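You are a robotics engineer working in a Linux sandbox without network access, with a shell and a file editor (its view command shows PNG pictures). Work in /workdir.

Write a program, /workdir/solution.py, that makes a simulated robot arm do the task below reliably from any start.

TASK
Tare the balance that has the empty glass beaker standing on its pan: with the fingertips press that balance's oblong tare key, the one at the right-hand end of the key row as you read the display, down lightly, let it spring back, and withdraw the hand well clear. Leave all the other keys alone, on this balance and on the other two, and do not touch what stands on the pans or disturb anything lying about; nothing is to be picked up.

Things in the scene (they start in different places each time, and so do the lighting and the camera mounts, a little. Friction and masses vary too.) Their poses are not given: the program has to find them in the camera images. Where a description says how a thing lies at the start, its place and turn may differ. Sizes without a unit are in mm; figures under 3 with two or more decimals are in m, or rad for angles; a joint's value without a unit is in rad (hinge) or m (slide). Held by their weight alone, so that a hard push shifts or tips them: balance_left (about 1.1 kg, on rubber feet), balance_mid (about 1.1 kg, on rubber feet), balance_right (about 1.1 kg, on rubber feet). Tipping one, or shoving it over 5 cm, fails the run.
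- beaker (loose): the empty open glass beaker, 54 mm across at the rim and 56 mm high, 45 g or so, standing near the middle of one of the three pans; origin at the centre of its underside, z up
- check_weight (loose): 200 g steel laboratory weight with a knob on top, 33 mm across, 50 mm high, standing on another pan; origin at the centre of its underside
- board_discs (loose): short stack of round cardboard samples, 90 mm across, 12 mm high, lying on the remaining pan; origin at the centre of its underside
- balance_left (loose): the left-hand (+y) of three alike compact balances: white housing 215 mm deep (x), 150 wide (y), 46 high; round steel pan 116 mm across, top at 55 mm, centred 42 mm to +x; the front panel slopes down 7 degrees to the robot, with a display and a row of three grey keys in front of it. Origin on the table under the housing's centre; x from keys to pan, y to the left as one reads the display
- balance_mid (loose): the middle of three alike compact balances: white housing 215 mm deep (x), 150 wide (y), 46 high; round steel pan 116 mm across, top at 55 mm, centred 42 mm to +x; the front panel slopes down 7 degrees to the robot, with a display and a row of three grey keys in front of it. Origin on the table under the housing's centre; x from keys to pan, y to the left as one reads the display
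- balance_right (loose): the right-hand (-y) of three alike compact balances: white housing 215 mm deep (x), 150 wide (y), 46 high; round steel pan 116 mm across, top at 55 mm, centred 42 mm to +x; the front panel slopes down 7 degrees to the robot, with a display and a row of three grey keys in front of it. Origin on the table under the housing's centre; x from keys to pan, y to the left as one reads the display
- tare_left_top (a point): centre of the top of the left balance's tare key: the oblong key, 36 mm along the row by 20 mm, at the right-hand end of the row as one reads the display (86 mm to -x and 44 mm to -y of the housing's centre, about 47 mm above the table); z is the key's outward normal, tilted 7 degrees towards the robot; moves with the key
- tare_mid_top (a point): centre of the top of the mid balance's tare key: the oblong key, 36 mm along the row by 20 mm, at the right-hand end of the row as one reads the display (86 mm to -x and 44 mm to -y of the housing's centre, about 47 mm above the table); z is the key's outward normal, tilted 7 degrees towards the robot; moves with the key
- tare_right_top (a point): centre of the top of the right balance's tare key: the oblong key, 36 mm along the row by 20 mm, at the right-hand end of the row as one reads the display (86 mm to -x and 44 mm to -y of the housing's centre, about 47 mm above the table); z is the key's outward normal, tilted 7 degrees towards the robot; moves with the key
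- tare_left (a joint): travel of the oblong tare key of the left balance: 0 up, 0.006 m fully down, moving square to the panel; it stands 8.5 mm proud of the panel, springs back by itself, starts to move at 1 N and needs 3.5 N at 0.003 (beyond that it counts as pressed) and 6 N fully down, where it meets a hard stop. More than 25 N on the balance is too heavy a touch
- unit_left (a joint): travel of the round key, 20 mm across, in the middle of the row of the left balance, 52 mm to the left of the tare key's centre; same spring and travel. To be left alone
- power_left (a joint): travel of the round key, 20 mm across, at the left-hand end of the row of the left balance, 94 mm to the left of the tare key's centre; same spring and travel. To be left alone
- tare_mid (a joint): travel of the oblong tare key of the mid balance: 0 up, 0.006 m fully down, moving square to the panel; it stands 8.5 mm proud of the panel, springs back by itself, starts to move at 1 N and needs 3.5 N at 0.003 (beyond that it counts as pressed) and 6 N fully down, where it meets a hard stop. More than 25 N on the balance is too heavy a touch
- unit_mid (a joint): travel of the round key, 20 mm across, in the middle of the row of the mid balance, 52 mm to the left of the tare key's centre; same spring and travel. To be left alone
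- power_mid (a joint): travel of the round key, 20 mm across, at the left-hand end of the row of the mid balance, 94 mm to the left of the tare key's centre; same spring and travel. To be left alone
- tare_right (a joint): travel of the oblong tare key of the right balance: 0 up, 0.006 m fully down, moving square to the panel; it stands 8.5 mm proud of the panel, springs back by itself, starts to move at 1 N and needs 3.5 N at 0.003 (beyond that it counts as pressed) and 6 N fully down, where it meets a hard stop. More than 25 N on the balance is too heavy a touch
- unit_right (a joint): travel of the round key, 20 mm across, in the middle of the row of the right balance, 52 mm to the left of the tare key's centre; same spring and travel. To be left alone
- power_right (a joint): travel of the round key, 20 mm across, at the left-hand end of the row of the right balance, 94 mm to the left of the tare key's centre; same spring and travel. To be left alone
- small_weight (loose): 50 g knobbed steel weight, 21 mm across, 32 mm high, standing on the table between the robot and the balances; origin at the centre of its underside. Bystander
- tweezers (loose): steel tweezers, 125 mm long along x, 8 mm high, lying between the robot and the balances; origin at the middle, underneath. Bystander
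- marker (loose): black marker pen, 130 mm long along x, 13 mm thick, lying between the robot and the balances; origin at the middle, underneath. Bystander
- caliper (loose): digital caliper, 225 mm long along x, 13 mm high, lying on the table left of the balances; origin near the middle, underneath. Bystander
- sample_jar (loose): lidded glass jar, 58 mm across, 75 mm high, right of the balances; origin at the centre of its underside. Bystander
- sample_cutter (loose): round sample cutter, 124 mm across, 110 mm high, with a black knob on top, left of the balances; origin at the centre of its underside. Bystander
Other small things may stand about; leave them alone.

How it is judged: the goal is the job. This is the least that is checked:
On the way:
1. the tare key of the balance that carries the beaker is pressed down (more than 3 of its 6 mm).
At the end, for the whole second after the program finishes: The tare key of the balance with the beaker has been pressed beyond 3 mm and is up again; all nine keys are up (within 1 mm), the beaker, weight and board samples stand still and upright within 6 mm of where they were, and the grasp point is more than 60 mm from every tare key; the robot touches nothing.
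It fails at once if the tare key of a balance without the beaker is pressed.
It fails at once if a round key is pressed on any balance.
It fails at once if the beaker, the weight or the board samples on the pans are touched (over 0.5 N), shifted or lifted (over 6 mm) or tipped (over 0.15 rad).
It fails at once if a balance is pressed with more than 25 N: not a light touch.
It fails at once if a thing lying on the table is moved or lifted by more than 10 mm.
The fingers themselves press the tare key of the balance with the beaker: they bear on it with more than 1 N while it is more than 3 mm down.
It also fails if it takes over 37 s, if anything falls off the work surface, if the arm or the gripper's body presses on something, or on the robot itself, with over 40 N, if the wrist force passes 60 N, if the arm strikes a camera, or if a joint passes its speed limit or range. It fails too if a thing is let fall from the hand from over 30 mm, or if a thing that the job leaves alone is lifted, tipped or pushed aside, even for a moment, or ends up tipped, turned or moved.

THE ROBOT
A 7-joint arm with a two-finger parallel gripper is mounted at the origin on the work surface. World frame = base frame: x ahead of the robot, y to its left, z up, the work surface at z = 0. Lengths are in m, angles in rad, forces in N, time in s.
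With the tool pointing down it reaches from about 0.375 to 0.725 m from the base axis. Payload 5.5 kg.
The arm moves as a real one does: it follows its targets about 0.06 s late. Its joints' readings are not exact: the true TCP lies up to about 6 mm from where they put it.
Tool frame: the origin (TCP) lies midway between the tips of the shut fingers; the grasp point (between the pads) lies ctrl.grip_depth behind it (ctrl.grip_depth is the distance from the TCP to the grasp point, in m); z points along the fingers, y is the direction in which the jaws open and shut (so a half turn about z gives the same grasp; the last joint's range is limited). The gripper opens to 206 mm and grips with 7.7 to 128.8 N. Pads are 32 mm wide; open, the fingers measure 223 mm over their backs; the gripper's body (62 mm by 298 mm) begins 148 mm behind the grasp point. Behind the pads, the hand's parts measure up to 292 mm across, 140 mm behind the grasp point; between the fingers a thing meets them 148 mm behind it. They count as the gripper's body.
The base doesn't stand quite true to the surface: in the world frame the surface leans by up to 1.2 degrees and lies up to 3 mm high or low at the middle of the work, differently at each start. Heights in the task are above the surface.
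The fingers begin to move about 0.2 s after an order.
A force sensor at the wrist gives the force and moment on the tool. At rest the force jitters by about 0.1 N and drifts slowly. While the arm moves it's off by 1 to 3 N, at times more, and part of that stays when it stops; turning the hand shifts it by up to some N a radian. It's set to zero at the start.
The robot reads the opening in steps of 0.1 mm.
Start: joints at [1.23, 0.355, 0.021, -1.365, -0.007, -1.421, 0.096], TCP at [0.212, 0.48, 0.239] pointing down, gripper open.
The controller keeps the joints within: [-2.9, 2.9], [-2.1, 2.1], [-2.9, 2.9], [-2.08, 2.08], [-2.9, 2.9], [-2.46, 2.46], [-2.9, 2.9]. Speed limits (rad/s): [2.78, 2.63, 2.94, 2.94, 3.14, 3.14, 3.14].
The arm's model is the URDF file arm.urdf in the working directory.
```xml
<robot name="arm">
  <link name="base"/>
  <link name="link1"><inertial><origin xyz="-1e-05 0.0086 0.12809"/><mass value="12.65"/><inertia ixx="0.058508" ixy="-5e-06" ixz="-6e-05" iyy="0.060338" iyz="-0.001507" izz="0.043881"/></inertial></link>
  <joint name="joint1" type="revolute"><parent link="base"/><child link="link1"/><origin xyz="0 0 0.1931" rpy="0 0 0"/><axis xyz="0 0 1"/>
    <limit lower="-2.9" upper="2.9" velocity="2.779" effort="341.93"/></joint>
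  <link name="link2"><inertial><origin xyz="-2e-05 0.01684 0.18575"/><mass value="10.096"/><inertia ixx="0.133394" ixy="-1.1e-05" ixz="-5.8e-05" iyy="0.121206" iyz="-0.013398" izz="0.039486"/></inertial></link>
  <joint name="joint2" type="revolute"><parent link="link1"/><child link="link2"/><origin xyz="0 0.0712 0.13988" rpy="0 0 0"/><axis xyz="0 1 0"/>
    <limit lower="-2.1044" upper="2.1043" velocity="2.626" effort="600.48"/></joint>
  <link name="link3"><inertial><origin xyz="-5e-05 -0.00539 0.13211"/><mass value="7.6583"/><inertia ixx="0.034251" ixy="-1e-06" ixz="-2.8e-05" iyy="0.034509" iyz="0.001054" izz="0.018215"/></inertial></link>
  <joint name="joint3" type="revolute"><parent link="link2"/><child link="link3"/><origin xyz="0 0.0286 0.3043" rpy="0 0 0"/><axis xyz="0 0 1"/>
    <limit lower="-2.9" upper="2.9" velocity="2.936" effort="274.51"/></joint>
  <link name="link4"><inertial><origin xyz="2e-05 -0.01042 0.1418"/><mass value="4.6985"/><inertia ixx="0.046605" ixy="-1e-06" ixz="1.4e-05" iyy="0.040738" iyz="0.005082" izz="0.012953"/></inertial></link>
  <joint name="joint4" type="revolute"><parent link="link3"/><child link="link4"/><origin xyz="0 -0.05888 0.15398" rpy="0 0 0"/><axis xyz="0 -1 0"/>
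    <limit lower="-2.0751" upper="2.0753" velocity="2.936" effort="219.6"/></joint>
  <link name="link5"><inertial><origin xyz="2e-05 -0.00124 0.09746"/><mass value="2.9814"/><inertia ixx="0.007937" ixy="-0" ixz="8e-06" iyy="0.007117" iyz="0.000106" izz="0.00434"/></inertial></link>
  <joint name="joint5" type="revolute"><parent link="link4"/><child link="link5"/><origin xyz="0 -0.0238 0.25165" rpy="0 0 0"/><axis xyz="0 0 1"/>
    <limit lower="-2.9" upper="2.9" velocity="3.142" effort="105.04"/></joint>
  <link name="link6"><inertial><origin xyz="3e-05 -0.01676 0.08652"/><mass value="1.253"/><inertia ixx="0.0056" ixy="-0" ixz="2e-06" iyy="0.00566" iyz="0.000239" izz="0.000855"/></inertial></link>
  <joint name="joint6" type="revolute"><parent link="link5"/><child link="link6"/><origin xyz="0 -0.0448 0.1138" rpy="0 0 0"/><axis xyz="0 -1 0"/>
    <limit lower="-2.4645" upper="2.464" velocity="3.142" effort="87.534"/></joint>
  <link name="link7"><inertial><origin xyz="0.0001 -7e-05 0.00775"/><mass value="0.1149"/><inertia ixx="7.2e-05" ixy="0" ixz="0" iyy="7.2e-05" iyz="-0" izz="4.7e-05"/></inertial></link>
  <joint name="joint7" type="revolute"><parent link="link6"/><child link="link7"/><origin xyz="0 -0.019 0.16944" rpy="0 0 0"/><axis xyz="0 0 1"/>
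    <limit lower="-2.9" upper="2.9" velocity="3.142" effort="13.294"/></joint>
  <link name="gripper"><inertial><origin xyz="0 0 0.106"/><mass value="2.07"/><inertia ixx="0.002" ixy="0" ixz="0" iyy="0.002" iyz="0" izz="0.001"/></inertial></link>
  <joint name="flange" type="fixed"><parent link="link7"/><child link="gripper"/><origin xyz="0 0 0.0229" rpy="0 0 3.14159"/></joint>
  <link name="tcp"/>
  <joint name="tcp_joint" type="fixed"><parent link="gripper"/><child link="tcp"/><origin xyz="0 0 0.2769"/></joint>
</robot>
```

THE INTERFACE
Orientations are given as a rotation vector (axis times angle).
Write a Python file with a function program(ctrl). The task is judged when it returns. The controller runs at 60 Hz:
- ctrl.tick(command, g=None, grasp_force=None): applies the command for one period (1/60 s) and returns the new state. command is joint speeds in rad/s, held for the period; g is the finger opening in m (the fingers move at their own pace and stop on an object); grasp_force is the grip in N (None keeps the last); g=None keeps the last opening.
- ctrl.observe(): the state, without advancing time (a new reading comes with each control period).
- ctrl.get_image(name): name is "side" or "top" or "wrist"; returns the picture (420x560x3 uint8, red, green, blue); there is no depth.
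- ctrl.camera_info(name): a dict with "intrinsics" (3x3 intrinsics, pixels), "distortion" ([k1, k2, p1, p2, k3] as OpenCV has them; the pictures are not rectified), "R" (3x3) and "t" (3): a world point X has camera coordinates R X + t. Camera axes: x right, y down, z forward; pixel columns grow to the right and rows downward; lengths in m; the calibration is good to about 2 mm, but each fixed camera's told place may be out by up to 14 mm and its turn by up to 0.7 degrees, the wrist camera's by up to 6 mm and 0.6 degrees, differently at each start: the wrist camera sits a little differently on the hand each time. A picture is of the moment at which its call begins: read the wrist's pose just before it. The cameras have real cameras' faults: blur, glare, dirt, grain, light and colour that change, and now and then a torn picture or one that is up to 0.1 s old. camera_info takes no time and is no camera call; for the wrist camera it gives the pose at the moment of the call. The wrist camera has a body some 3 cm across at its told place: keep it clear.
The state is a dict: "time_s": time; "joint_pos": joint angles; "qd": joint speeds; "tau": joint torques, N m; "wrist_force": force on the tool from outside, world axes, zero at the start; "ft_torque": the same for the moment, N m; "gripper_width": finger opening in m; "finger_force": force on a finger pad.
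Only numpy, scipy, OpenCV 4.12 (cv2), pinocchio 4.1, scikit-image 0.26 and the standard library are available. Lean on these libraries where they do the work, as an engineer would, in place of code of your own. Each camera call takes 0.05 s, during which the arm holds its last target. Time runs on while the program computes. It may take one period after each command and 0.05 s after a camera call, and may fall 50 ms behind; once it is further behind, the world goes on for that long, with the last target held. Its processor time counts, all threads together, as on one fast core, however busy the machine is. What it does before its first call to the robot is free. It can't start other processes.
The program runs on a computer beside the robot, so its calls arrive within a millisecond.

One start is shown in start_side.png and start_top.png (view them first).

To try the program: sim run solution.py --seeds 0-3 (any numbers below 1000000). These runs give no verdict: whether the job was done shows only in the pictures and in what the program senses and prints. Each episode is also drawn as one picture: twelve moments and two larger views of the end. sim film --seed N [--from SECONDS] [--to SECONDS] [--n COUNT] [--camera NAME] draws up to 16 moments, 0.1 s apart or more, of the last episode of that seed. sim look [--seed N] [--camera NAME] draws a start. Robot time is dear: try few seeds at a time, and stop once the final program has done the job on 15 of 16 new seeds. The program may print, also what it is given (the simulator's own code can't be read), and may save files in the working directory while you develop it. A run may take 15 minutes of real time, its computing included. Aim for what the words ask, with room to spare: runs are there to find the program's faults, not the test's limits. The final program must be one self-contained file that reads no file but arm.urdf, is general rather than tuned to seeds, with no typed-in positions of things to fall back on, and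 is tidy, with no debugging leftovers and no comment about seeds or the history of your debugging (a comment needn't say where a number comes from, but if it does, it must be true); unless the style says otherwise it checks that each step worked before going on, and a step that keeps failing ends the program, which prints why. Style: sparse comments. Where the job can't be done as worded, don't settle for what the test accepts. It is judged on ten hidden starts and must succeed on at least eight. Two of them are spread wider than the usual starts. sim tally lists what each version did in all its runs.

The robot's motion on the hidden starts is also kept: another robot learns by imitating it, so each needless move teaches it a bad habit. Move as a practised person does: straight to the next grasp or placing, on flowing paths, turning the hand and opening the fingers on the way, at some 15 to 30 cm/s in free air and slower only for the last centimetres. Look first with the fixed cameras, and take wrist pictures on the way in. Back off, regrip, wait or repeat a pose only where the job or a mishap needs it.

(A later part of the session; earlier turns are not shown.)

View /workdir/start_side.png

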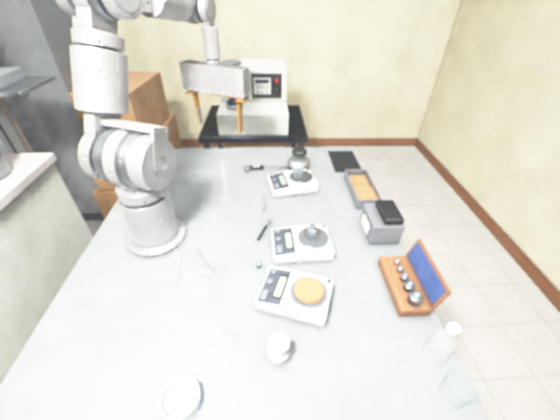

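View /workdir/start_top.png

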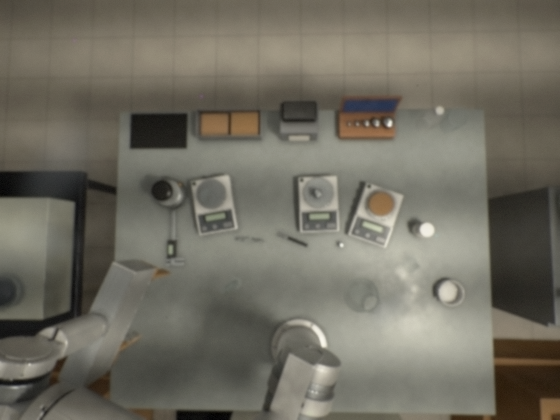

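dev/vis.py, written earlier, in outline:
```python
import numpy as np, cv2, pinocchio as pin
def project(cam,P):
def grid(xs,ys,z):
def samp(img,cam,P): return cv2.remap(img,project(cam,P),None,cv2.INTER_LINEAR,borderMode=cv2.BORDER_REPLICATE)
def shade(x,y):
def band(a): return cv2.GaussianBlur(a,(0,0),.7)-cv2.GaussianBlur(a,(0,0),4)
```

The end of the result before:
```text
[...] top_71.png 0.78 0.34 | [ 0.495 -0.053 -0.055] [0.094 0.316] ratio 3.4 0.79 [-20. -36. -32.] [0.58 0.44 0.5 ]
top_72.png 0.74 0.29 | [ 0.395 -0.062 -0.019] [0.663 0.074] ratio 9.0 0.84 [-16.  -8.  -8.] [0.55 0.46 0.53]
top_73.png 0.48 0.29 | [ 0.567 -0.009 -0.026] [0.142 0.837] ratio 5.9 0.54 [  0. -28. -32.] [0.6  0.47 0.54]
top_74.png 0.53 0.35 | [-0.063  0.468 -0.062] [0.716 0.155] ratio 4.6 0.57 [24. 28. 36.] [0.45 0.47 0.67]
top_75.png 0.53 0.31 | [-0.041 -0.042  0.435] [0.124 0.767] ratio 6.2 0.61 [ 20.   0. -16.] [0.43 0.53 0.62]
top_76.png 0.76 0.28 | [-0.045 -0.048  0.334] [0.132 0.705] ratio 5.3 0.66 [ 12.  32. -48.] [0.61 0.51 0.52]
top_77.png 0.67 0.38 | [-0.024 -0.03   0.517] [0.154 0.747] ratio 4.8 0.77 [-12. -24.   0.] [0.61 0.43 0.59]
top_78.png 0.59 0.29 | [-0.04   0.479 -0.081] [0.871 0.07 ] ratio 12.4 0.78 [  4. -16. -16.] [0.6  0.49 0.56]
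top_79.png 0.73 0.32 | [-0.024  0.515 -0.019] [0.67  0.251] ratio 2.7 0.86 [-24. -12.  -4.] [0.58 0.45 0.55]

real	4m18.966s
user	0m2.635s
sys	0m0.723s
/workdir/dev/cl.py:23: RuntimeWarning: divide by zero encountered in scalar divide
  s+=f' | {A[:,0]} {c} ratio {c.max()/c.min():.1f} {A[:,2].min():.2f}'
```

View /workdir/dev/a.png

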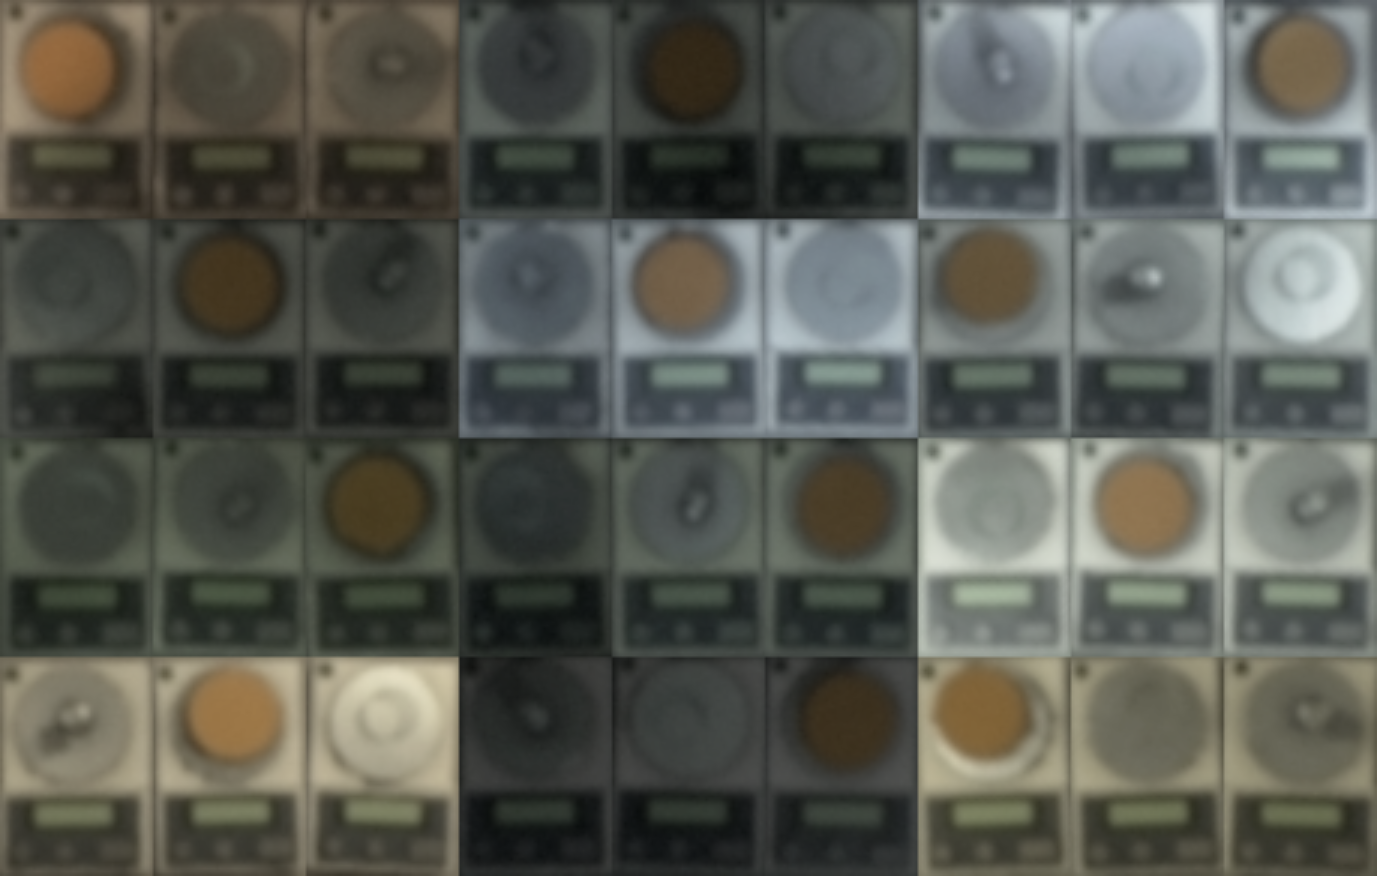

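```bash
cd /workdir; cat > dev/cl2.py <<'E'
import sys;sys.path.insert(0,'dev')
import vis
from vis import *
import glob,pickle
np.set_printoptions(precision=2,suppress=True,linewidth=170)
def band2(a):
    b=cv2.GaussianBlur(a,(0,0),.7)-cv2.GaussianBlur(a,(0,0),2.5)
    e=cv2.GaussianBlur(b*b,(0,0),4)
    return b/np.sqrt(e+.1*e.mean())
vis.band=band2
def feats(img,cam,x,y,a):
    s=.003;R=pin.rpy.rpyToMatrix(0,0,a);m=12
    G=grid(np.arange(-36-m,37+m)*s,np.arange(-25-m,26+m)*s,.046);G[...,2]=np.interp(G[...,0],[-.107,-.026,-.016],[.036,.046,.055])
    v=samp(img,cam,G@R.T+[x,y,0]);g=G[m:-m,m:-m];T=band2(cv2.GaussianBlur(shade(G[...,0],G[...,1]),(0,0),1.5))[m:-m,m:-m]
    _,sc,_,(j,i)=cv2.minMaxLoc(cv2.matchTemplate(band2(v.mean(2)),T,cv2.TM_CCOEFF_NORMED))
    v=v[i:i+T.shape[0],j:j+T.shape[1]];gr=v.mean(2);r=np.hypot(g[...,0]-.042,g[...,1])
    pan=r<.036;b=cv2.GaussianBlur(gr,(0,0),1);n=gr.std()
    dog=b-cv2.GaussianBlur(gr,(0,0),3)
    bh=cv2.morphologyEx(b,cv2.MORPH_BLACKHAT,cv2.getStructuringElement(2,(13,13)))
    return np.array([b[pan].std(),dog[r<.03].std(),np.ptp(dog[r<.03]),dog[r<.022].std(),max(np.median(b[(r>.036)&(r<.048)])-np.percentile(b[r<.03],5),.05*n),bh[r<.03].mean()])/n,sc
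Rr={'top':[],'side':[]};S=[];N=[]
for f in sorted(glob.glob('dev/d/*'))+sorted(glob.glob('dev/l/*')):
    if f.endswith('pkl'): d=pickle.load(open(f,'rb'));I={n:np.mean(d[n][1],0).astype('f4') for n in('top','side')}
    else: I={'top':cv2.imread(f)[...,::-1].astype('f4')}
    o=find(I['top'],d['top'][0]);S.append((o[2][3],o[3][3]));N.append(f)
    o=sorted(o[:3],key=lambda b:-b[1])
    col=[]
    for x,y,a,_ in o:
        c=samp(I['top'],d['top'][0],np.array([[[x+.042*np.cos(a),y+.042*np.sin(a),.055]]]))[0,0];col.append(c[0]/c[2])
    o.pop(np.argmax(col))
    for n in I:
        F=[feats(I[n],d[n][0],*b[:3]) for b in o]
        if n=='top':k=int(F[1][0][0]>F[0][0][0])
        else: print(F[k][1],F[1-k][1],F[k][0],F[1-k][0])
        Rr[n].append(F[k][0]/(F[1-k][0]+1e-3))
S=np.array(S);print(np.sort(S[:,0])[:6],np.sort(S[:,1])[-6:])
for n in Rr: print(n);print(np.sort(Rr[n],0)[:7])
E
python3 dev/cl2.py
```

```text
0.6707901358604431 0.7125527858734131 [0.46 0.19 0.99 0.19 1.25 0.32] [0.27 0.08 0.3  0.08 0.05 0.08]
0.6569589972496033 0.7471092939376831 [0.29 0.08 0.33 0.08 0.52 0.13] [0.07 0.03 0.16 0.02 0.18 0.05]
0.5127132534980774 0.6029102206230164 [0.86 0.45 1.57 0.5  2.53 0.75] [0.   0.   0.   0.   0.05 0.  ]
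0.7114117741584778 0.6385782957077026 [0.25 0.06 0.25 0.06 0.86 0.13] [0.14 0.05 0.31 0.03 0.2  0.07]
0.6096202731132507 0.5727721452713013 [0.61 0.17 1.37 0.09 1.14 0.14] [0.35 0.06 0.4  0.05 0.53 0.05]
0.4592221677303314 0.521634042263031 [1.   0.28 1.11 0.28 2.32 0.68] [0.27 0.07 0.35 0.05 0.18 0.05]
0.5668385028839111 0.6191781163215637 [1.1  0.25 0.87 0.24 2.59 0.62] [0.4  0.06 0.25 0.06 0.67 0.04]
0.7507995963096619 0.7473577857017517 [0.44 0.1  0.48 0.1  1.13 0.22] [0.09 0.04 0.21 0.04 0.05 0.07]
0.7526151537895203 0.7230594158172607 [0.37 0.14 0.7  0.13 0.79 0.24] [0.08 0.04 0.18 0.04 0.2  0.06]
0.5517262816429138 0.4459550976753235 [0.49 0.12 0.48 0.1  1.35 0.27] [0.31 0.04 0.23 0.04 0.34 0.02]
0.6784831285476685 0.6880491971969604 [0.45 0.2  0.99 0.18 0.99 0.33] [0.18 0.06 0.2  0.05 0.18 0.07]
0.6693397164344788 0.6903135776519775 [0.61 0.29 1.52 0.33 1.58 0.47] [0.22 0.07 0.36 0.06 0.34 0.08]
[0.45 0.47 0.51 0.52 0.53 0.53] [0.32 0.32 0.32 0.33 0.35 0.37]
top
[[1.12 1.45 1.67 1.45 1.7  2.47]
 [1.29 1.75 1.7  1.91 1.99 2.7 ]
 [1.41 1.96 1.73 2.05 2.17 2.8 ]
 [1.62 1.99 2.13 2.16 2.29 2.81]
 [1.76 2.27 2.26 2.29 2.49 2.84]
 [1.88 2.28 2.26 2.42 2.5  3.13]
 [2.05 2.3  2.55 2.51 2.63 3.14]]
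side
[[1.57 1.29 0.78 1.7  2.16 2.  ]
 [1.68 2.32 2.05 1.86 2.85 2.36]
 [1.7  2.63 2.06 2.36 3.86 3.06]
 [1.75 2.66 2.29 2.47 3.99 3.3 ]
 [2.47 2.73 3.2  2.51 4.01 3.77]
 [2.7  2.86 3.36 3.24 4.32 3.97]
 [2.82 3.46 3.45 3.39 4.62 4.6 ]]
```

```bash
cd /workdir; cat > dev/e1.py <<'E'
import pickle
from scipy.spatial.transform import Rotation as Rot
def program(ctrl):
    m=pin.buildModelFromUrdf('arm.urdf');D=m.createData();fid=m.getFrameId('tcp')
    cam=ctrl.camera_info('top');img=ctrl.get_image('top').astype('f4')
    x,y,a,_=sorted(find(img,cam)[:3],key=lambda b:b[1])[0]
    Rb=pin.rpy.rpyToMatrix(0,0,a);key=Rb@[-.086,-.044,.047]+[x,y,0];Rk=Rb@pin.rpy.rpyToMatrix(0,-np.radians(7),0);n=Rk[:,2];Rg=Rk@np.diag([1.,-1,-1])
    q=ctrl.observe()['joint_pos'].copy();pin.framesForwardKinematics(m,D,q);T0=D.oMf[fid].copy();L=[];P=[]
    def step(p,R):
        nonlocal q
        J=pin.computeFrameJacobian(m,D,q,fid,pin.LOCAL_WORLD_ALIGNED);pin.framesForwardKinematics(m,D,q);T=D.oMf[fid]
        e=np.r_[p-T.translation,pin.log3(R@T.rotation.T),0]
        dq=np.linalg.solve(np.vstack([J,np.eye(7)[2]]),e);q=q+dq;s=ctrl.tick(dq*60,g=0.,grasp_force=20);L.append((s,q.copy()))
    def pic(): P.append((ctrl.observe(),ctrl.camera_info('wrist'),ctrl.get_image('wrist')))
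    p0=T0.translation;p1=key+n*.19;p2=key+n*.05
    cyl=lambda p:np.array([np.hypot(*p[:2]),np.arctan2(p[1],p[0]),p[2]])
    for k in range(1,301):
        t=k/300;u=t*t*(3-2*t);r,az,z=(1-u)**2*cyl(p0)+2*u*(1-u)*cyl(p1)+u*u*cyl(p2)
        step(np.array([r*np.cos(az),r*np.sin(az),z]),pin.exp3(pin.log3(Rg@T0.rotation.T)*(1-(1-u)**2))@T0.rotation)
        if k in(80,115,170,200,230):pic()
    for k in range(60): step(p2-n*.02*k/60,Rg)
    for k in range(20): step(p2-n*.02,Rg)
    pic();pickle.dump((L,P,key,Rk,ctrl.get_image('side'),ctrl.camera_info('side')),open('/workdir/dev/e1.pkl','wb'))
E
(sed '/^if __name__/,$d' dev/vis.py; cat dev/e1.py) > dev/r.py; sim run dev/r.py --seeds 0
cat > dev/v1.py <<'E'
import pickle,cv2,numpy as np
np.set_printoptions(precision=3,suppress=True,linewidth=170)
L,P,key,Rk,side,_=pickle.load(open('dev/e1.pkl','rb'))
for s,q in L[::8]:print(round(s['time_s'],2),round(s['gripper_width'],4),s['wrist_force'],round(s['finger_force'],1),(s['joint_pos']-q)*1e3)
I=[p[2] for p in P];cv2.imwrite('dev/a.png',np.vstack([np.hstack(I[:3]),np.hstack(I[3:])])[...,::-1])
E
python3 dev/v1.py
```

View /workdir/dev/a.png

```text
seed 0: ran (8.03 s)
  peaks (forces smoothed over 0.04 s; joint_speed as a share of its limit): {'wrist_N': 5.85, 'joint_speed': 0.26}
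seed 0 drawn, picture: /workdir/pics/film_13_0.png
1 run
0.07 0.2056 [ 0.007  0.088 -0.09 ] 0.0 [ 0.107  0.004 -0.013  0.002  0.018 -0.013  0.002]
0.2 0.2056 [-1.467  0.893  0.063] 0.0 [ 7.816  0.365  0.023  0.674  0.597 -0.75   0.089]
0.33 0.1934 [-1.365  0.941  0.368] 0.0 [14.513  1.308  0.024  2.4    2.017 -2.681  0.313]
0.47 0.1612 [-0.407  0.384 -0.197] 0.0 [16.278  2.338  0.018  5.223  3.286 -3.634  0.726]
0.6 0.1271 [-0.656  0.245  0.01 ] 0.0 [17.779  1.814  0.011  6.953  2.264 -3.091  1.205]
0.73 0.093 [-0.656 -0.659 -0.016] 0.0 [20.721  1.73   0.008  6.832  2.545 -3.711  1.253]
0.87 0.0589 [ 0.895 -0.644 -0.852] 0.0 [23.729  2.016  0.015  7.308  2.591 -4.242  1.386]
1.0 0.0247 [ 2.294  0.232 -0.974] 0.0 [26.237  2.216  0.003  7.89   2.573 -4.793  1.552]
1.13 0.0021 [ 3.332  0.603 -0.115] 0.0 [28.254  2.358 -0.001  8.376  2.482 -5.368  1.755]
1.27 0.0004 [ 2.583 -0.335  0.143] 0.0 [29.796  2.465 -0.004  8.831  2.342 -5.929  1.968]
1.45 0.0004 [ 8.255 -9.497  0.073] 0.0 [ 3.94   1.133 -0.171  5.516  0.499 -3.206  1.565]
1.58 0.0004 [3.209 1.732 1.045] 0.0 [36.     2.589  0.053 10.067  2.103 -6.941  2.368]
1.72 0.0004 [ 5.909 -0.495  0.268] 0.0 [34.842  2.304 -0.01   9.867  1.573 -7.337  2.66 ]
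1.85 0.0004 [ 6.601 -3.514 -0.243] 0.0 [32.292  2.09  -0.008  9.65   1.248 -7.786  2.923]
1.98 0.0004 [ 5.884 -4.255  0.753] 0.0 [31.46   1.835 -0.01   9.895  0.977 -8.119  3.15 ]
2.17 0.0004 [ 4.582 -0.183  0.113] 0.0 [29.103  1.542  0.079  9.532 -0.745 -8.976  3.196]
2.3 0.0004 [ 6.634 -3.243  2.05 ] 0.0 [33.689  1.118 -0.006 10.703 -2.192 -8.449  3.468]
2.43 0.0004 [ 7.33  -5.595 -0.968] 0.0 [28.536  0.689 -0.019  9.618 -4.161 -8.83   3.593]
2.57 0.0004 [ 6.777 -6.982  1.422] 0.0 [25.931  0.308 -0.018  9.607 -6.583 -8.938  3.637]
2.7 0.0004 [ 6.639 -5.852 -0.436] 0.0 [23.86  -0.729 -0.02   9.562 -6.722 -9.054  3.633]
2.83 0.0004 [ 7.104 -6.441  0.831] 0.0 [21.616 -2.846 -0.019  9.379 -6.802 -9.129  3.565]
2.97 0.0004 [ 7.329 -7.534  1.672] 0.0 [19.221 -6.037 -0.017  9.222 -6.814 -9.17   3.447]
3.15 0.0004 [ 7.932 -5.696  0.987] 0.0 [18.961 -7.967  0.032  8.977 -4.737 -9.483  2.979]
3.28 0.0004 [ 7.303 -9.241  0.645] 0.0 [18.795 -7.679 -0.011  8.874 -5.04  -8.819  2.849]
3.42 0.0004 [ 5.011 -9.47   1.704] 0.0 [14.331 -7.614 -0.029  7.809 -5.014 -8.872  2.613]
3.6 0.0004 [  4.851 -11.718  -0.957] 0.0 [ 1.197 -4.685 -0.072  3.444 -3.046 -3.002  1.152]
3.73 0.0004 [ 7.276 -8.756  1.488] 0.0 [12.49  -5.249  0.012  6.655 -1.675 -7.652  1.642]
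3.87 0.0004 [ 6.938 -9.48   0.583] 0.0 [ 9.359 -3.872 -0.015  4.982 -1.355 -6.84   1.308]
4.0 0.0004 [ 5.364 -9.334  0.605] 0.0 [ 5.736 -2.928 -0.015  3.614 -0.873 -6.49   1.008]
4.18 0.0004 [ 5.912 -9.812  0.75 ] 0.0 [ 1.891 -1.389 -0.002  2.137 -0.55  -4.806  0.624]
4.32 0.0004 [ 6.982 -9.817  1.318] 0.0 [ 4.745 -3.828 -0.     4.67  -0.271 -5.387  0.519]
4.45 0.0004 [ 6.588 -9.529  0.191] 0.0 [ 2.77  -3.003 -0.011  3.066 -0.25  -5.03   0.349]
4.58 0.0004 [  6.457 -10.093   0.572] 0.0 [ 1.331 -2.228 -0.01   2.284 -0.145 -4.441  0.201]
4.72 0.0004 [  6.164 -10.212   1.135] 0.0 [ 0.778 -2.063 -0.001  2.416 -0.083 -3.734  0.102]
4.85 0.0004 [  6.436 -10.426   0.702] 0.0 [ 0.528 -1.863  0.006  2.111 -0.044 -3.022  0.032]
4.98 0.0004 [ 6.675 -9.935  0.976] 0.0 [ 0.348 -1.463  0.     1.645  0.024 -2.243 -0.005]
5.12 0.0004 [ 5.984 -9.988  0.767] 0.0 [ 0.227 -0.968  0.006  1.279  0.1   -1.393 -0.04 ]
5.25 0.0004 [  6.198 -10.522   1.066] 0.0 [ 0.158 -0.455  0.006  0.911  0.144 -0.476 -0.07 ]
5.38 0.0004 [ 6.153 -9.732  1.47 ] 0.0 [ 0.099 -1.794  0.011  1.897  0.196 -2.324 -0.133]
5.52 0.0004 [  6.028 -10.484   1.598] 0.0 [ 0.047 -2.246  0.006  2.114  0.317 -2.07  -0.239]
5.65 0.0004 [ 5.928 -9.844  1.15 ] 0.0 [ 0.011 -1.401  0.003  1.334  0.435 -2.194 -0.331]
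5.78 0.0004 [  6.497 -10.422   1.285] 0.0 [-0.04  -1.296 -0.001  1.439  0.558 -2.145 -0.44 ]
5.92 0.0004 [  6.699 -10.1     1.302] 0.0 [-0.074 -1.512  0.004  1.64   0.687 -2.129 -0.547]
6.05 0.0004 [ 6.335 -9.928  1.177] 0.0 [-0.122 -1.587  0.015  1.575  0.804 -2.136 -0.659]
6.18 0.0004 [ 6.217 -9.95   1.379] 0.0 [-0.165 -1.58   0.008  1.524  0.941 -2.133 -0.769]
6.32 0.0004 [  6.026 -10.237   1.238] 0.0 [-0.205 -1.581  0.01   1.536  1.062 -2.129 -0.879]
6.45 0.0004 [ 6.226 -9.782  0.821] 0.0 [-0.208  0.594  0.002  0.162  1.066  0.327 -0.43 ]
6.58 0.0004 [ 6.423 -9.909  1.143] 0.0 [-0.207  0.591  0.013  0.169  1.066  0.323 -0.246]
```

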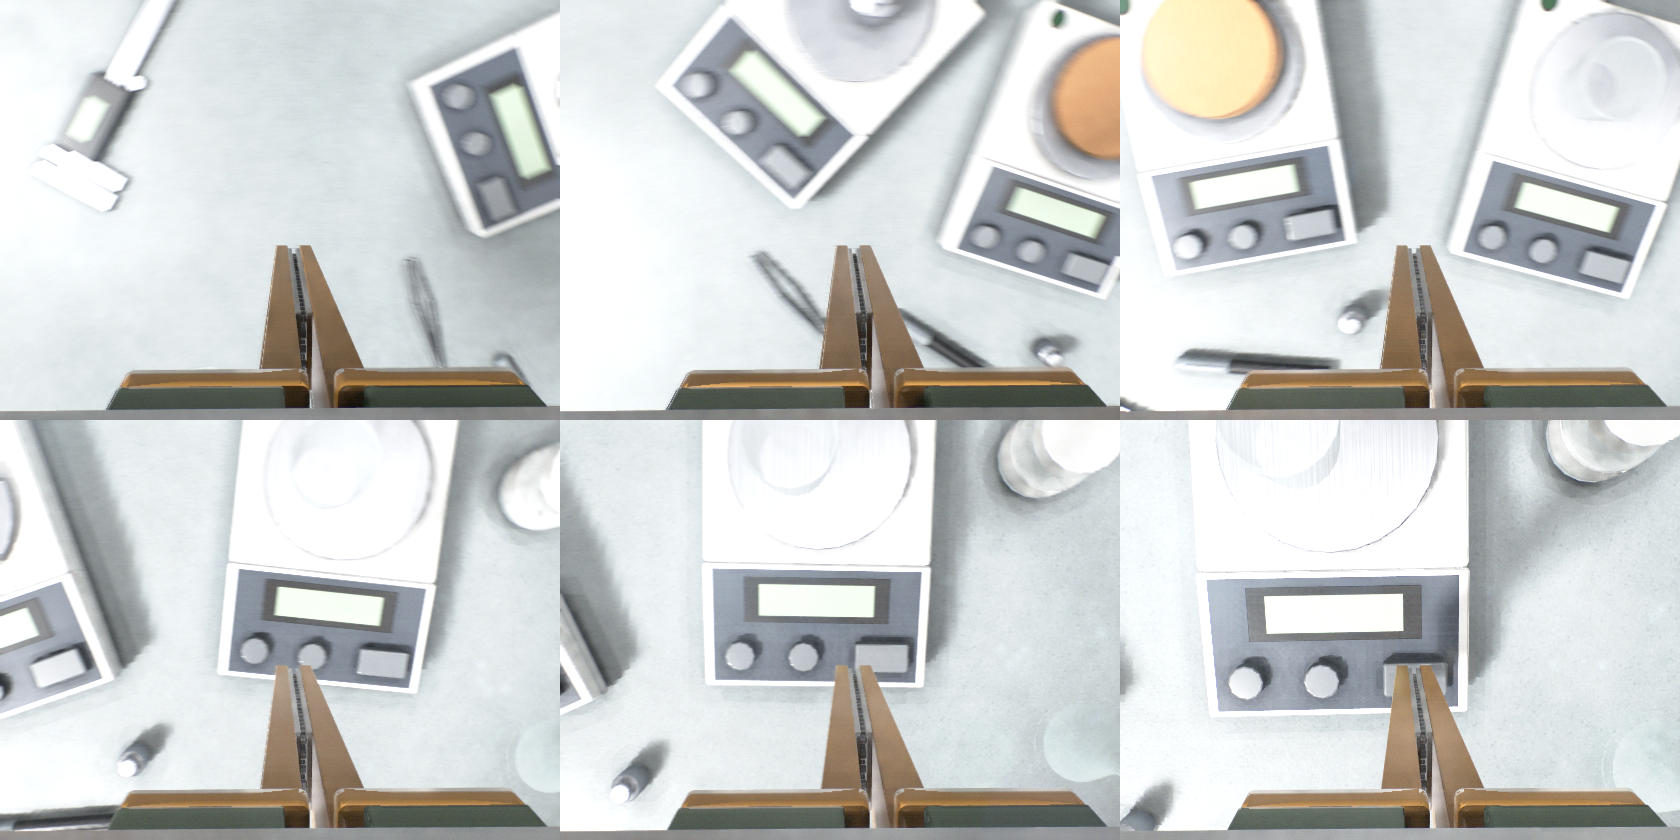

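```bash
cd /workdir; cat > dev/v2.py <<'E'
import sys;sys.path.insert(0,'dev')
from vis import *
import pickle
L,P,key,Rk,side,_=pickle.load(open('dev/e1.pkl','rb'))
O=[]
for k in(4,5):
    xs=np.arange(.1,-.04,-.00025);ys=np.arange(.14,-.05,-.00025)
    v=samp(P[k][2],P[k][1],grid(xs,ys,-.0085)@Rk.T+key).copy()
    for i in range(0,560,40):cv2.line(v,(0,i),(15,i),(255,0,0));cv2.putText(v,'%d'%round(xs[i]*1e3),(16,i+4),0,.4,(255,0,0))
    for i in range(0,760,40):cv2.line(v,(i,0),(i,15),(255,0,0));cv2.putText(v,'%d'%round(ys[i]*1e3),(i-8,28),0,.4,(255,0,0))
    O.append(v);g=v.mean(2)
    from scipy.signal import find_peaks
    for nm,pr,ax in(('x@y=74',g[:,255:275].mean(1),xs),('y@x=38',g[240:256].mean(0),ys)):
        d=np.gradient(pr);i,_=find_peaks(abs(d),height=3,distance=4);print(nm,[(round(ax[j]*1e3,1).item(),int(d[j])) for j in i])
cv2.imwrite('dev/a.png',np.hstack(O)[...,::-1])
print(np.round([s['wrist_force']@Rk[:,2] for s,q in L[280:]],2))
E
python3 dev/v2.py
```

View /workdir/dev/a.png

```text
x@y=74 [(95.2, -8), (56.2, -8), (51.7, -22), (47.0, -11), (42.5, 32), (20.7, -33), (16.0, 6), (-25.3, 22), (-29.0, -10)]
y@x=38 [(136.2, 5), (135.0, -19), (133.8, -15), (132.2, 14), (119.2, 5), (111.7, -17), (91.0, -5), (81.7, 19), (3.2, -22), (-6.8, 5), (-27.0, 26), (-33.0, -21)]
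x@y=74 [(94.8, 8), (56.7, -6), (55.2, 5), (52.0, -18), (47.5, -16), (42.2, 41), (20.7, -29), (16.0, 12), (-25.0, 28), (-28.8, -8)]
y@x=38 [(135.8, -10), (134.5, 21), (133.2, 10), (132.2, 15), (118.8, 4), (112.7, -18), (92.0, -15), (81.5, 28), (3.7, -49), (-7.0, 13), (-27.8, 59), (-32.3, -14), (-33.5, -14), (-43.0, 3)]
[-0.32 -0.32 -0.55 -0.73 -0.43 -0.81 -0.66 -0.76 -0.45 -0.78 -0.79 -0.71
 -0.48 -0.6  -0.26 -0.19 -0.21 -0.29 -0.42 -0.43 -0.43 -0.21  0.32  0.22
  0.24 -0.13 -0.19  0.08  0.33  0.2   0.1  -0.04  0.34  0.07  0.46  0.08
  0.02 -0.15 -0.02 -0.3  -0.06  0.03  0.04 -0.18 -0.17  0.17 -0.12 -0.26
 -0.02 -0.28 -0.05 -0.43 -0.38 -0.17  0.11  0.14 -0.01 -0.01 -0.12  0.28
  0.06  0.09 -0.02 -0.13 -0.08  0.05 -0.39 -0.12 -0.27 -0.31 -0.08  0.07
  0.13 -0.08 -0.07 -0.12 -0.11 -0.26 -0.19 -0.23 -0.01  0.03 -0.19 -0.69
 -0.69 -0.91 -0.84 -0.62 -0.41  0.18 -0.34 -0.25 -0.2  -0.13 -0.21 -0.24
 -0.12 -0.18 -0.11 -0.15]
```

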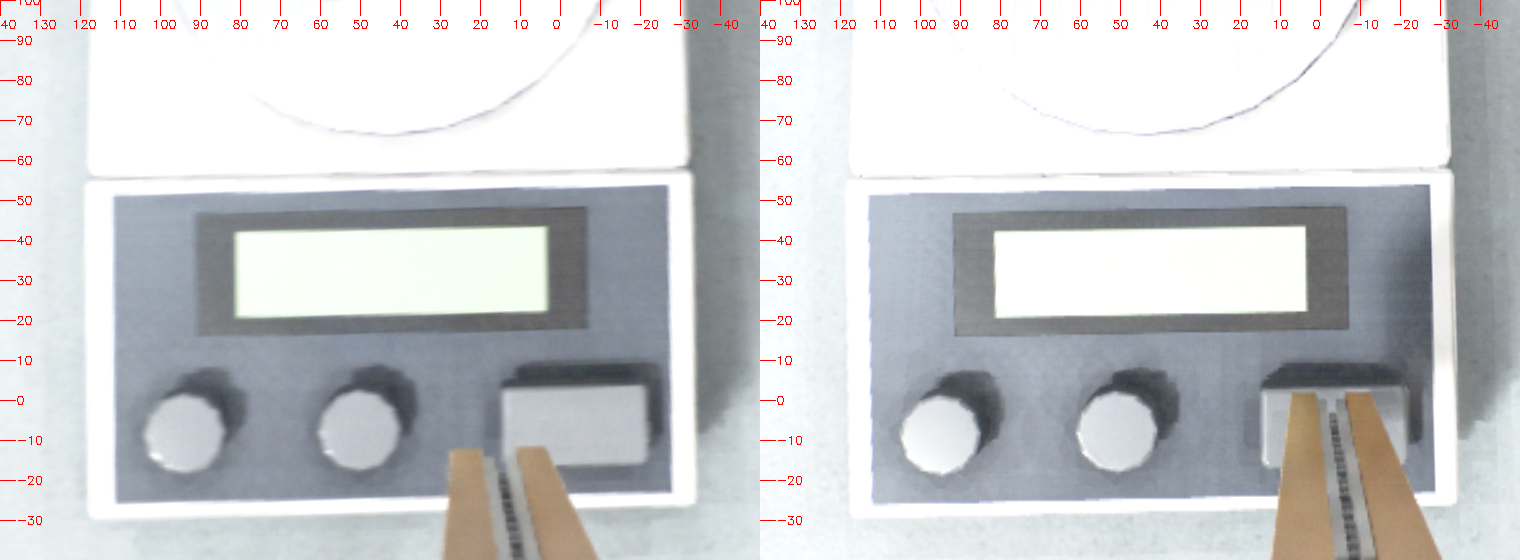

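```bash
cd /workdir; cat > solution.py <<'E'
"""Press the tare key of the balance that carries the glass beaker."""
from collections import namedtuple

import cv2
import numpy as np
import pinocchio as pin
from scipy.optimize import least_squares

cv2.setNumThreads(1)

# Balance frame: x from the keys to the pan. A balance's pose is (x, y, z, yaw).
SLOPE = np.radians(7)
TARE_KEY = np.array([-0.086, -0.044, 0.047])
PAN_X, PAN_RADIUS = 0.042, 0.058
# Rectangles: centre x, centre y, half depth, half width.
HOUSING = (0.0, 0.0, 0.1085, 0.075)
PANEL = (-0.0675, 0.0, 0.038, 0.069)
BEZEL = (-0.0495, 0.0, 0.0155, 0.049)
DISPLAY = (-0.0495, 0.0, 0.0107, 0.0387)
CELL = 0.003

DT = 1 / 60
CRUISE, CREEP, ACCEL = 0.28, 0.025, 0.6
STANDOFF, CLEARANCE = 0.02, 0.13
PAN_VIEW_HEIGHT, KEY_VIEW_HEIGHT = 0.125, 0.055
TOUCH_FORCE, PRESS_FORCE = 1.0, 4.9
MIN_TRAVEL = 0.003
GRIP_FORCE = 20.0
ATTEMPTS = 3

View = namedtuple("View", "image camera")
Sighting = namedtuple("Sighting", "pose score orange solid")


class Failure(Exception):
    pass


# ---------------------------------------------------------------- balance model

def to_world(pose, points):
    return points @ pin.rpy.rpyToMatrix(0, 0, pose[3]).T + pose[:3]


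def on_top(x, y):
    z = np.interp(x, [-0.11, -0.025, -0.016], [0.0356, 0.046, 0.055])
    return np.stack(np.broadcast_arrays(x, y, z), -1)


def cells(half_x, half_y):
    return np.mgrid[-half_x:half_x + 1, -half_y:half_y + 1] * CELL


def draw_balance(x, y):
    def inside(cx, cy, hx, hy):
        return (abs(x - cx) < hx) & (abs(y - cy) < hy)

    grey = np.full(x.shape, 0.55, np.float32)
    grey[inside(*HOUSING)] = 0.85
    grey[np.hypot(x - PAN_X, y) < PAN_RADIUS] = 0.65
    grey[inside(*PANEL)] = 0.28
    grey[inside(*BEZEL)] = 0.22
    grey[inside(*DISPLAY)] = 0.75
    grey[inside(*TARE_KEY[:2], 0.01, 0.018)] = 0.42
    for offset in (0.052, 0.094):
        grey[np.hypot(x - TARE_KEY[0], y - TARE_KEY[1] - offset) < 0.01] = 0.42
    return blur(grey, 1.3)


def panel_edges():
    """Points on the outlines of panel and display, with normals towards the bright side."""
    points, normals = [], []
    for (cx, cy, hx, hy), bright in ((PANEL, 1), (DISPLAY, -1)):
        for side in (-1, 1):
            for y in np.arange(0.005 - hy, hy - 0.004, 0.004):
                points.append(on_top(cx + side * hx, cy + y))
                normals.append(side * bright * np.array([np.cos(SLOPE), 0, np.sin(SLOPE)]))
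            for x in np.arange(0.005 - hx, hx - 0.004, 0.003):
                points.append(on_top(cx + x, cy + side * hy))
                normals.append([0, side * bright, 0])
    return np.array(points), np.array(normals)


EDGE_POINTS, EDGE_NORMALS = panel_edges()


# ---------------------------------------------------------------- vision

def look(ctrl, name, frames=1):
    camera = ctrl.camera_info(name)
    return View(np.mean([ctrl.get_image(name) for _ in range(frames)], 0, np.float32), camera)


def project(camera, points):
    local = points @ camera["R"].T + camera["t"]
    x, y = local[..., 0] / local[..., 2], local[..., 1] / local[..., 2]
    k1, k2, p1, p2, k3 = camera["distortion"]
    r2 = x * x + y * y
    gain = 1 + r2 * (k1 + r2 * (k2 + r2 * k3)) + 2 * (p1 * y + p2 * x)
    K = camera["intrinsics"]
    return np.stack([x * gain + p2 * r2, y * gain + p1 * r2], -1) @ K[:2, :2].T + K[:2, 2]


def sample(view, points):
    pixels = project(view.camera, points).astype(np.float32)
    return cv2.remap(view.image, pixels, None, cv2.INTER_LINEAR, borderMode=cv2.BORDER_REPLICATE)


def blur(image, sigma):
    return cv2.GaussianBlur(image, (0, 0), sigma)


def relief(grey):
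    """Detail with its local contrast evened out, so that glare and shadow count for little."""
    detail = blur(grey, 0.9) - blur(grey, 3.3)
    energy = blur(detail ** 2, 5)
    return detail / np.sqrt(energy + 0.1 * energy.mean() + 1e-9)


def find_balances(view):
    """Poses of up to three balances within the arm's reach, best match first."""
    half = 40
    x, y = cells(100, 205)
    area = np.stack([x + 0.57, y, np.full(x.shape, 0.044)], -1)
    scene = relief(np.log(sample(view, area).mean(2) + 10))[::2, ::2]
    u, v = cells(half, half)
    yaws = np.radians(np.arange(-69, 70, 3))
    scores = []
    for c, s in zip(np.cos(yaws), np.sin(yaws)):
        template = relief(draw_balance(c * u + s * v, c * v - s * u))[::2, ::2]
        scores.append(cv2.matchTemplate(scene, template, cv2.TM_CCOEFF_NORMED))
    best, best_yaw = np.max(scores, 0), yaws[np.argmax(scores, 0)]
    poses = []
    for _ in range(3):
        _, score, _, (col, row) = cv2.minMaxLoc(best)
        if score > 0.35:
            poses.append(np.r_[area[2 * row + half, 2 * col + half, :2], 0, best_yaw[row, col]])
        cv2.circle(best, (col, row), round(0.07 / CELL), -1, -1)
    return poses


def sight(view, pose):
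    """Line the model up with a balance near `pose` and measure what stands on its pan."""
    margin = 16
    crop = np.s_[margin:-margin, margin:-margin]
    x, y = cells(37 + margin, 26 + margin)
    colour = sample(view, to_world(pose, on_top(x, y)))
    template = relief(draw_balance(x, y))[crop]
    match = cv2.matchTemplate(relief(colour.mean(2)), template, cv2.TM_CCOEFF_NORMED)
    _, score, _, (col, row) = cv2.minMaxLoc(match)
    pose = np.r_[to_world(pose, CELL * np.array([row - margin, col - margin, 0])), pose[3]]

    x, y = x[crop], y[crop]
    colour = sample(view, to_world(pose, on_top(x, y)))
    radius = np.hypot(x - PAN_X, y)
    pan = radius < 0.03
    white = (radius > PAN_RADIUS + 0.006) & (abs(x - PAN_X) < 0.06) & (abs(y) < 0.068)
    warmth = np.log((colour[..., 0] + 5) / (colour[..., 2] + 5))
    # The steel weight leaves dark marks on the pan's picture; glass leaves hardly any.
    grey = blur(colour.mean(2), 1)
    disc = cv2.getStructuringElement(cv2.MORPH_ELLIPSE, (13, 13))
    dark = cv2.morphologyEx(grey, cv2.MORPH_BLACKHAT, disc)
    return Sighting(pose, score, orange=np.median(warmth[pan]) - np.median(warmth[white]),
                    solid=0.02 + dark[pan].mean() / (grey.std() + 0.1))


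def choose_balance(ctrl):
    """Poses of the beaker's and the weight's balance, and the evidence for that order."""
    for attempt in range(ATTEMPTS):
        top, side = look(ctrl, "top", 2), look(ctrl, "side", 2)
        seen = sorted((sight(top, pose) for pose in find_balances(top)), key=lambda s: s.orange)
        if len(seen) < 3 or seen[2].orange - seen[1].orange < 0.1:
            continue
        a, b = seen[:2]
        evidence = np.log(b.solid / a.solid)
        side_a, side_b = sight(side, a.pose), sight(side, b.pose)
        if min(side_a.score, side_b.score) > 0.35:
            evidence += 0.7 * np.log(side_b.solid / side_a.solid)
        if abs(evidence) > 0.5 or attempt == ATTEMPTS - 1:
            return (a.pose, b.pose, evidence) if evidence > 0 else (b.pose, a.pose, -evidence)
    raise Failure("could not make out three balances, one of them with the board samples")


def fit_panel(view, pose):
    """Refine a balance's pose on the edges of its panel; None if they do not fit."""
    fit = np.r_[pose, 0.0]  # the last figure is how far bright areas bleed over their edges
    for reach in (0.007, 0.003):
        steps = np.arange(-reach, reach, 0.00025)
        probes = to_world(fit, EDGE_POINTS[:, None] + steps[:, None] * EDGE_NORMALS[:, None])
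        profiles = cv2.GaussianBlur(sample(view, probes).mean(2), (13, 1), 2)
        rise = np.gradient(profiles, axis=1)
        found = project(view.camera, probes[np.arange(len(probes)), rise.argmax(1)])
        across = project(view.camera, probes[:, -1]) - project(view.camera, probes[:, 0])
        across /= np.linalg.norm(across, axis=1, keepdims=True)

        def misfit(p):
            model = project(view.camera, to_world(p, EDGE_POINTS - p[4] * EDGE_NORMALS))
            return ((model - found) * across).sum(1)

        result = least_squares(misfit, fit, loss="cauchy", x_scale="jac", max_nfev=20)
        fit = result.x
    if np.mean(abs(result.fun) < 1.5) < 0.6 or abs(fit[2]) > 0.035:
        return None
    return fit[:4]


def beaker_evidence(sighting):
    """Above zero if a close view of the pan speaks for the beaker."""
    return 1.5 * np.log(0.2 / sighting.solid) if sighting.score > 0.3 else 0.0


# ---------------------------------------------------------------- motion

class Arm:
    def __init__(self, ctrl):
        self.model = pin.buildModelFromUrdf("arm.urdf")
        self.data = self.model.createData()
        self.tcp = self.model.getFrameId("tcp")
        self.ctrl = ctrl
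        self.state = ctrl.observe()
        self.q = np.array(self.state["joint_pos"])

    def pose_at(self, q):
        pin.framesForwardKinematics(self.model, self.data, q)
        return self.data.oMf[self.tcp].copy()

    def target(self):
        return self.pose_at(self.q)

    def position(self):
        return self.pose_at(self.state["joint_pos"]).translation.copy()

    def step(self, position, rotation):
        """One period towards a tool pose, with the fingers shut and joint 3 held."""
        now = self.target()
        error = np.r_[position - now.translation, pin.log3(rotation @ now.rotation.T), 0]
        J = pin.computeFrameJacobian(self.model, self.data, self.q, self.tcp,
                                     pin.LOCAL_WORLD_ALIGNED)
        speed = np.linalg.solve(np.vstack([J, np.eye(7)[2]]), error) / DT
        speed /= max(1, np.max(abs(speed) / self.model.velocityLimit) / 0.7)
        q = self.q + speed * DT
        if np.any(abs(q) > self.model.upperPositionLimit - 0.005):
            raise Failure("the key is out of the arm's reach")
        self.q = q
        self.state = self.ctrl.tick(speed, g=0.0, grasp_force=GRIP_FORCE)

    def advance(self, speed):
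        """One period along the fingers."""
        now = self.target()
        self.step(now.translation + now.rotation[:, 2] * speed * DT, now.rotation)


def pace(length, start_speed=0.0, end_speed=CREEP):
    """Distance covered and speed, period by period, easing in and out."""
    done, speed = 0.0, start_speed
    while done < length:
        limit = end_speed + (CRUISE - end_speed) * np.tanh((length - done) / 0.08)
        speed = min(limit, speed + ACCEL * DT)
        done += speed * DT
        yield done, speed


def press_rotation(pose):
    """Fingers square to the panel, or more upright where the elbow cannot fold that far."""
    reach = np.hypot(*to_world(pose, TARE_KEY)[:2])
    lean = np.interp(reach, [0.41, 0.47], [0, SLOPE])
    return pin.rpy.rpyToMatrix(0, -lean, pose[3]) @ np.diag([1.0, -1.0, -1.0])


def plan_path(start, key, up):
    """An arc about the base, above all that stands on the table, that bends down onto the key."""
    corners = np.array([start, key + 0.2 * up, key + 0.06 * up])
    x, y, z = corners.T
    u = np.linspace(0, 1, 400)
    bezier = np.c_[(1 - u) ** 2, 2 * u * (1 - u), u ** 2]
    radius, bearing, height = (bezier @ np.c_[np.hypot(x, y), np.arctan2(y, x), z]).T
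    path = np.vstack([np.c_[radius * np.cos(bearing), radius * np.sin(bearing), height],
                      key + STANDOFF * up])
    return path, np.r_[0, np.cumsum(np.linalg.norm(np.diff(path, axis=0), axis=1))]


class KeyTracker:
    """The tare key as the wrist camera sees it; settled once two sightings agree."""

    def __init__(self, ctrl, pose):
        self.ctrl, self.pose = ctrl, pose
        self.key = to_world(pose, TARE_KEY)
        self.fitted = self.settled = False

    def update(self):
        view = look(self.ctrl, "wrist")
        sighting = sight(View(blur(view.image, 1.5), view.camera), self.pose)
        pose = fit_panel(view, sighting.pose)
        if pose is not None:
            key = to_world(pose, TARE_KEY)
            self.settled = self.fitted and np.linalg.norm(key - self.key) < 0.007
            self.pose, self.key, self.fitted = pose, key, True
        return sighting


def approach(arm, pose, evidence):
    """Bring the fingertips just above the tare key; False if the pan proves to hold no beaker."""
    tracker = KeyTracker(arm.ctrl, pose)
    planned_key, start, goal = tracker.key, arm.target(), press_rotation(pose)
    up = -goal[:, 2]
    path, distance = plan_path(start.translation, planned_key, up)
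    turn = pin.log3(goal @ start.rotation.T)
    turn_length = max(distance[-1] - 0.09, 0.05)
    lead, shift = np.zeros(3), np.zeros(3)
    pan_checked, next_view = False, KEY_VIEW_HEIGHT

    for done, _ in pace(distance[-1]):
        lead += 0.15 * (tracker.key - planned_key - lead)
        shift += 0.15 * (lead - shift)
        point = np.array([np.interp(done, distance, axis) for axis in path.T])
        share = np.sin(np.pi / 2 * min(done / turn_length, 1))
        before = arm.target()
        arm.step(point + shift, pin.exp3(share * turn) @ start.rotation)

        height = (point - planned_key) @ up
        if not pan_checked and height < PAN_VIEW_HEIGHT and distance[-1] - done < 0.15:
            pan_checked = True
            if evidence + beaker_evidence(tracker.update()) < 0:
                brake(arm, point + shift - before.translation)
                return False
        elif pan_checked and height < next_view and not tracker.settled:
            next_view -= 0.012
            tracker.update()

    for _ in range(2 * ATTEMPTS):
        if not tracker.settled:
            tracker.update()
    if not tracker.settled:
        withdraw(arm)
        raise Failure("the wrist camera could not fix the tare key")
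    here = arm.target().translation.copy()
    rest = tracker.key + STANDOFF * up - here
    length = np.linalg.norm(rest)
    if length > 0.004:
        for done, _ in pace(length):
            arm.step(here + rest * done / length, goal)
    print(f"tare key at {tracker.key.round(4)}")
    return True


def brake(arm, stride):
    for share in np.linspace(1, 0, 12):
        now = arm.target()
        arm.step(now.translation + share * stride, now.rotation)


def press(arm):
    """Press by feel and ease off again; returns how far the key went down and came back."""
    up = -arm.target().rotation[:, 2]
    readings = []

    def feel(speed):
        arm.advance(speed)
        readings.append(arm.state["wrist_force"] @ up)
        return arm.position() @ up, np.mean(readings[-3:])

    height, zero = feel(CREEP)
    floor, touch, force = height - STANDOFF - 0.025, height, 0.0
    while force < PRESS_FORCE:
        if height < floor:
            return 0.0, 0.0
        height, reading = feel(np.interp(force, [TOUCH_FORCE, PRESS_FORCE], [CREEP, 0.003]))
        force = reading - zero
        if force < TOUCH_FORCE or len(readings) < 10:
            touch, zero = height, np.median(readings[-24:])

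    bottom, speed = height, 0.0
    while force > TOUCH_FORCE and height < touch + 0.001:
        speed = min(CREEP, speed + 0.2 * DT)
        height, reading = feel(-speed)
        force = reading - zero
    return touch - bottom, height - bottom


def withdraw(arm, start_speed=0.0):
    for _, speed in pace(CLEARANCE, start_speed, end_speed=0.015):
        arm.advance(-speed)
    arm.advance(0.0)


def tare(ctrl):
    arm = Arm(ctrl)
    pose, other, evidence = choose_balance(ctrl)
    print(f"beaker on the balance at {pose[:2].round(3)}, evidence {evidence:.1f}")
    for _ in range(ATTEMPTS):
        if not approach(arm, pose, evidence):
            print("close up, that pan holds no beaker")
            if other is None:
                raise Failure("found the beaker on no pan")
            pose, other, evidence = other, None, 0.0
            continue
        down, back = press(arm)
        withdraw(arm, CREEP)
        print(f"key went down {down * 1000:.1f} mm and came back {back * 1000:.1f} mm")
        if down > MIN_TRAVEL:
            if back < down / 2:
                raise Failure("the key was pressed but was not felt to spring back")
            return
    raise Failure("the key did not give way under the fingers")


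def program(ctrl):
    try:
        tare(ctrl)
        print("tared")
    except Failure as reason:
        print(f"stopped: {reason}")
E
cat > dev/off.py <<'E'
import sys;sys.path.insert(0,'.')
from solution import *
import glob,pickle,time
np.set_printoptions(precision=4,suppress=True,linewidth=170)
R=[]
for f in sorted(glob.glob('dev/d/*'))+sorted(glob.glob('dev/l/*')):
    if f.endswith('pkl'): d=pickle.load(open(f,'rb'));V={n:View(np.mean(d[n][1][:2],0).astype('f4'),d[n][0]) for n in('top','side')}
    else: V={'top':View(cv2.imread(f)[...,::-1].astype('f4'),d['top'][0])}
    sc=[];o=cv2.minMaxLoc
    def mm(a): r=o(a);sc.append(r[1]);mm.a=a;return r
    cv2.minMaxLoc=mm;t=time.process_time();P=find_balances(V['top']);t=time.process_time()-t;cv2.minMaxLoc=o
    S=sorted([sight(V['top'],p) for p in P],key=lambda s:s.orange)
    e=np.log(S[1].solid/S[0].solid);R.append((sc[2],-mm.a.max(),sc[2]-mm.a.max(),min(s.score for s in S),S[2].orange-S[1].orange,abs(e),t))
    if 'side' in V: a,b=[sight(V['side'],s.pose) for s in S[:2]];print(np.array([e,np.log(b.solid/a.solid),a.score,b.score]))
print(np.sort(R,0)[:6])
L,P,key,Rk,*_=pickle.load(open('dev/e1.pkl','rb'));d=pickle.load(open('dev/d/s_360903.pkl','rb'));top=View(d['top'][1][0].astype('f4'),d['top'][0])
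B=sorted(find_balances(top),key=lambda p:p[1])
for k,b in((1,2),(2,1),(2,0),(3,0),(4,0),(5,0)):
    t=time.process_time();v=View(P[k][2].astype('f4'),P[k][1]);s=sight(View(blur(v.image,1.5),v.camera),B[b]);p=fit_panel(v,s.pose);print(k,b,s.pose,np.array(s[1:]),p,time.process_time()-t)
E
python3 dev/off.py
```

```text
[1.2868 1.3154 0.6166 0.6066]
[-1.6392 -0.5817  0.6229  0.566 ]
[1.6266 3.7244 0.587  0.4827]
[1.1533 0.6801 0.5933 0.6601]
[1.4827 1.012  0.5152 0.5654]
[-1.5453 -2.5142  0.4278  0.4964]
[-1.6832 -2.1241  0.5003  0.5603]
[2.1475 1.177  0.6716 0.601 ]
[2.2241 1.224  0.7313 0.7269]
[2.7907 2.0271 0.3229 0.4857]
[1.8513 1.4703 0.4808 0.697 ]
[-1.4637 -1.7308  0.5053  0.6538]
[[ 0.4089 -0.378   0.1442  0.3303  0.2445  0.8502  0.0459]
 [ 0.4372 -0.3581  0.1629  0.3441  0.3771  0.9142  0.0496]
 [ 0.4478 -0.3356  0.1805  0.3504  0.4189  0.9237  0.0496]
 [ 0.4537 -0.323   0.1926  0.3511  0.4202  1.0169  0.0541]
 [ 0.4622 -0.3081  0.2023  0.3741  0.4253  1.0218  0.0546]
 [ 0.4696 -0.3036  0.203   0.3759  0.4269  1.0628  0.0552]]
1 2 [ 0.6479  0.1671  0.     -0.4712] [ 0.5932 -0.0476  0.4524] [ 0.6485  0.1679  0.0026 -0.4785] 0.02745235300000104
2 1 [ 0.624  -0.0624  0.     -0.0524] [0.559  0.2815 0.0302] [ 0.6255 -0.0583 -0.0013 -0.0369] 0.027320647999999892
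2 0 [ 0.5513 -0.3209  0.     -0.4712] [ 0.5917 -0.0311  0.0737] [ 0.5505 -0.3248 -0.0089 -0.4738] 0.03122638500000008
3 0 [ 0.5513 -0.3209  0.     -0.4712] [ 0.673  -0.0026  0.0315] [ 0.552  -0.3218 -0.0027 -0.4728] 0.02187494400000034
4 0 [ 0.5513 -0.3209  0.     -0.4712] [ 0.6643 -0.0213  0.0446] [ 0.5525 -0.3212  0.0007 -0.4719] 0.020792871999999463
5 0 [ 0.5513 -0.3209  0.     -0.4712] [ 0.5997 -0.0126  0.0663] [ 0.5525 -0.3216  0.0033 -0.4743] 0.026387665999999754
```

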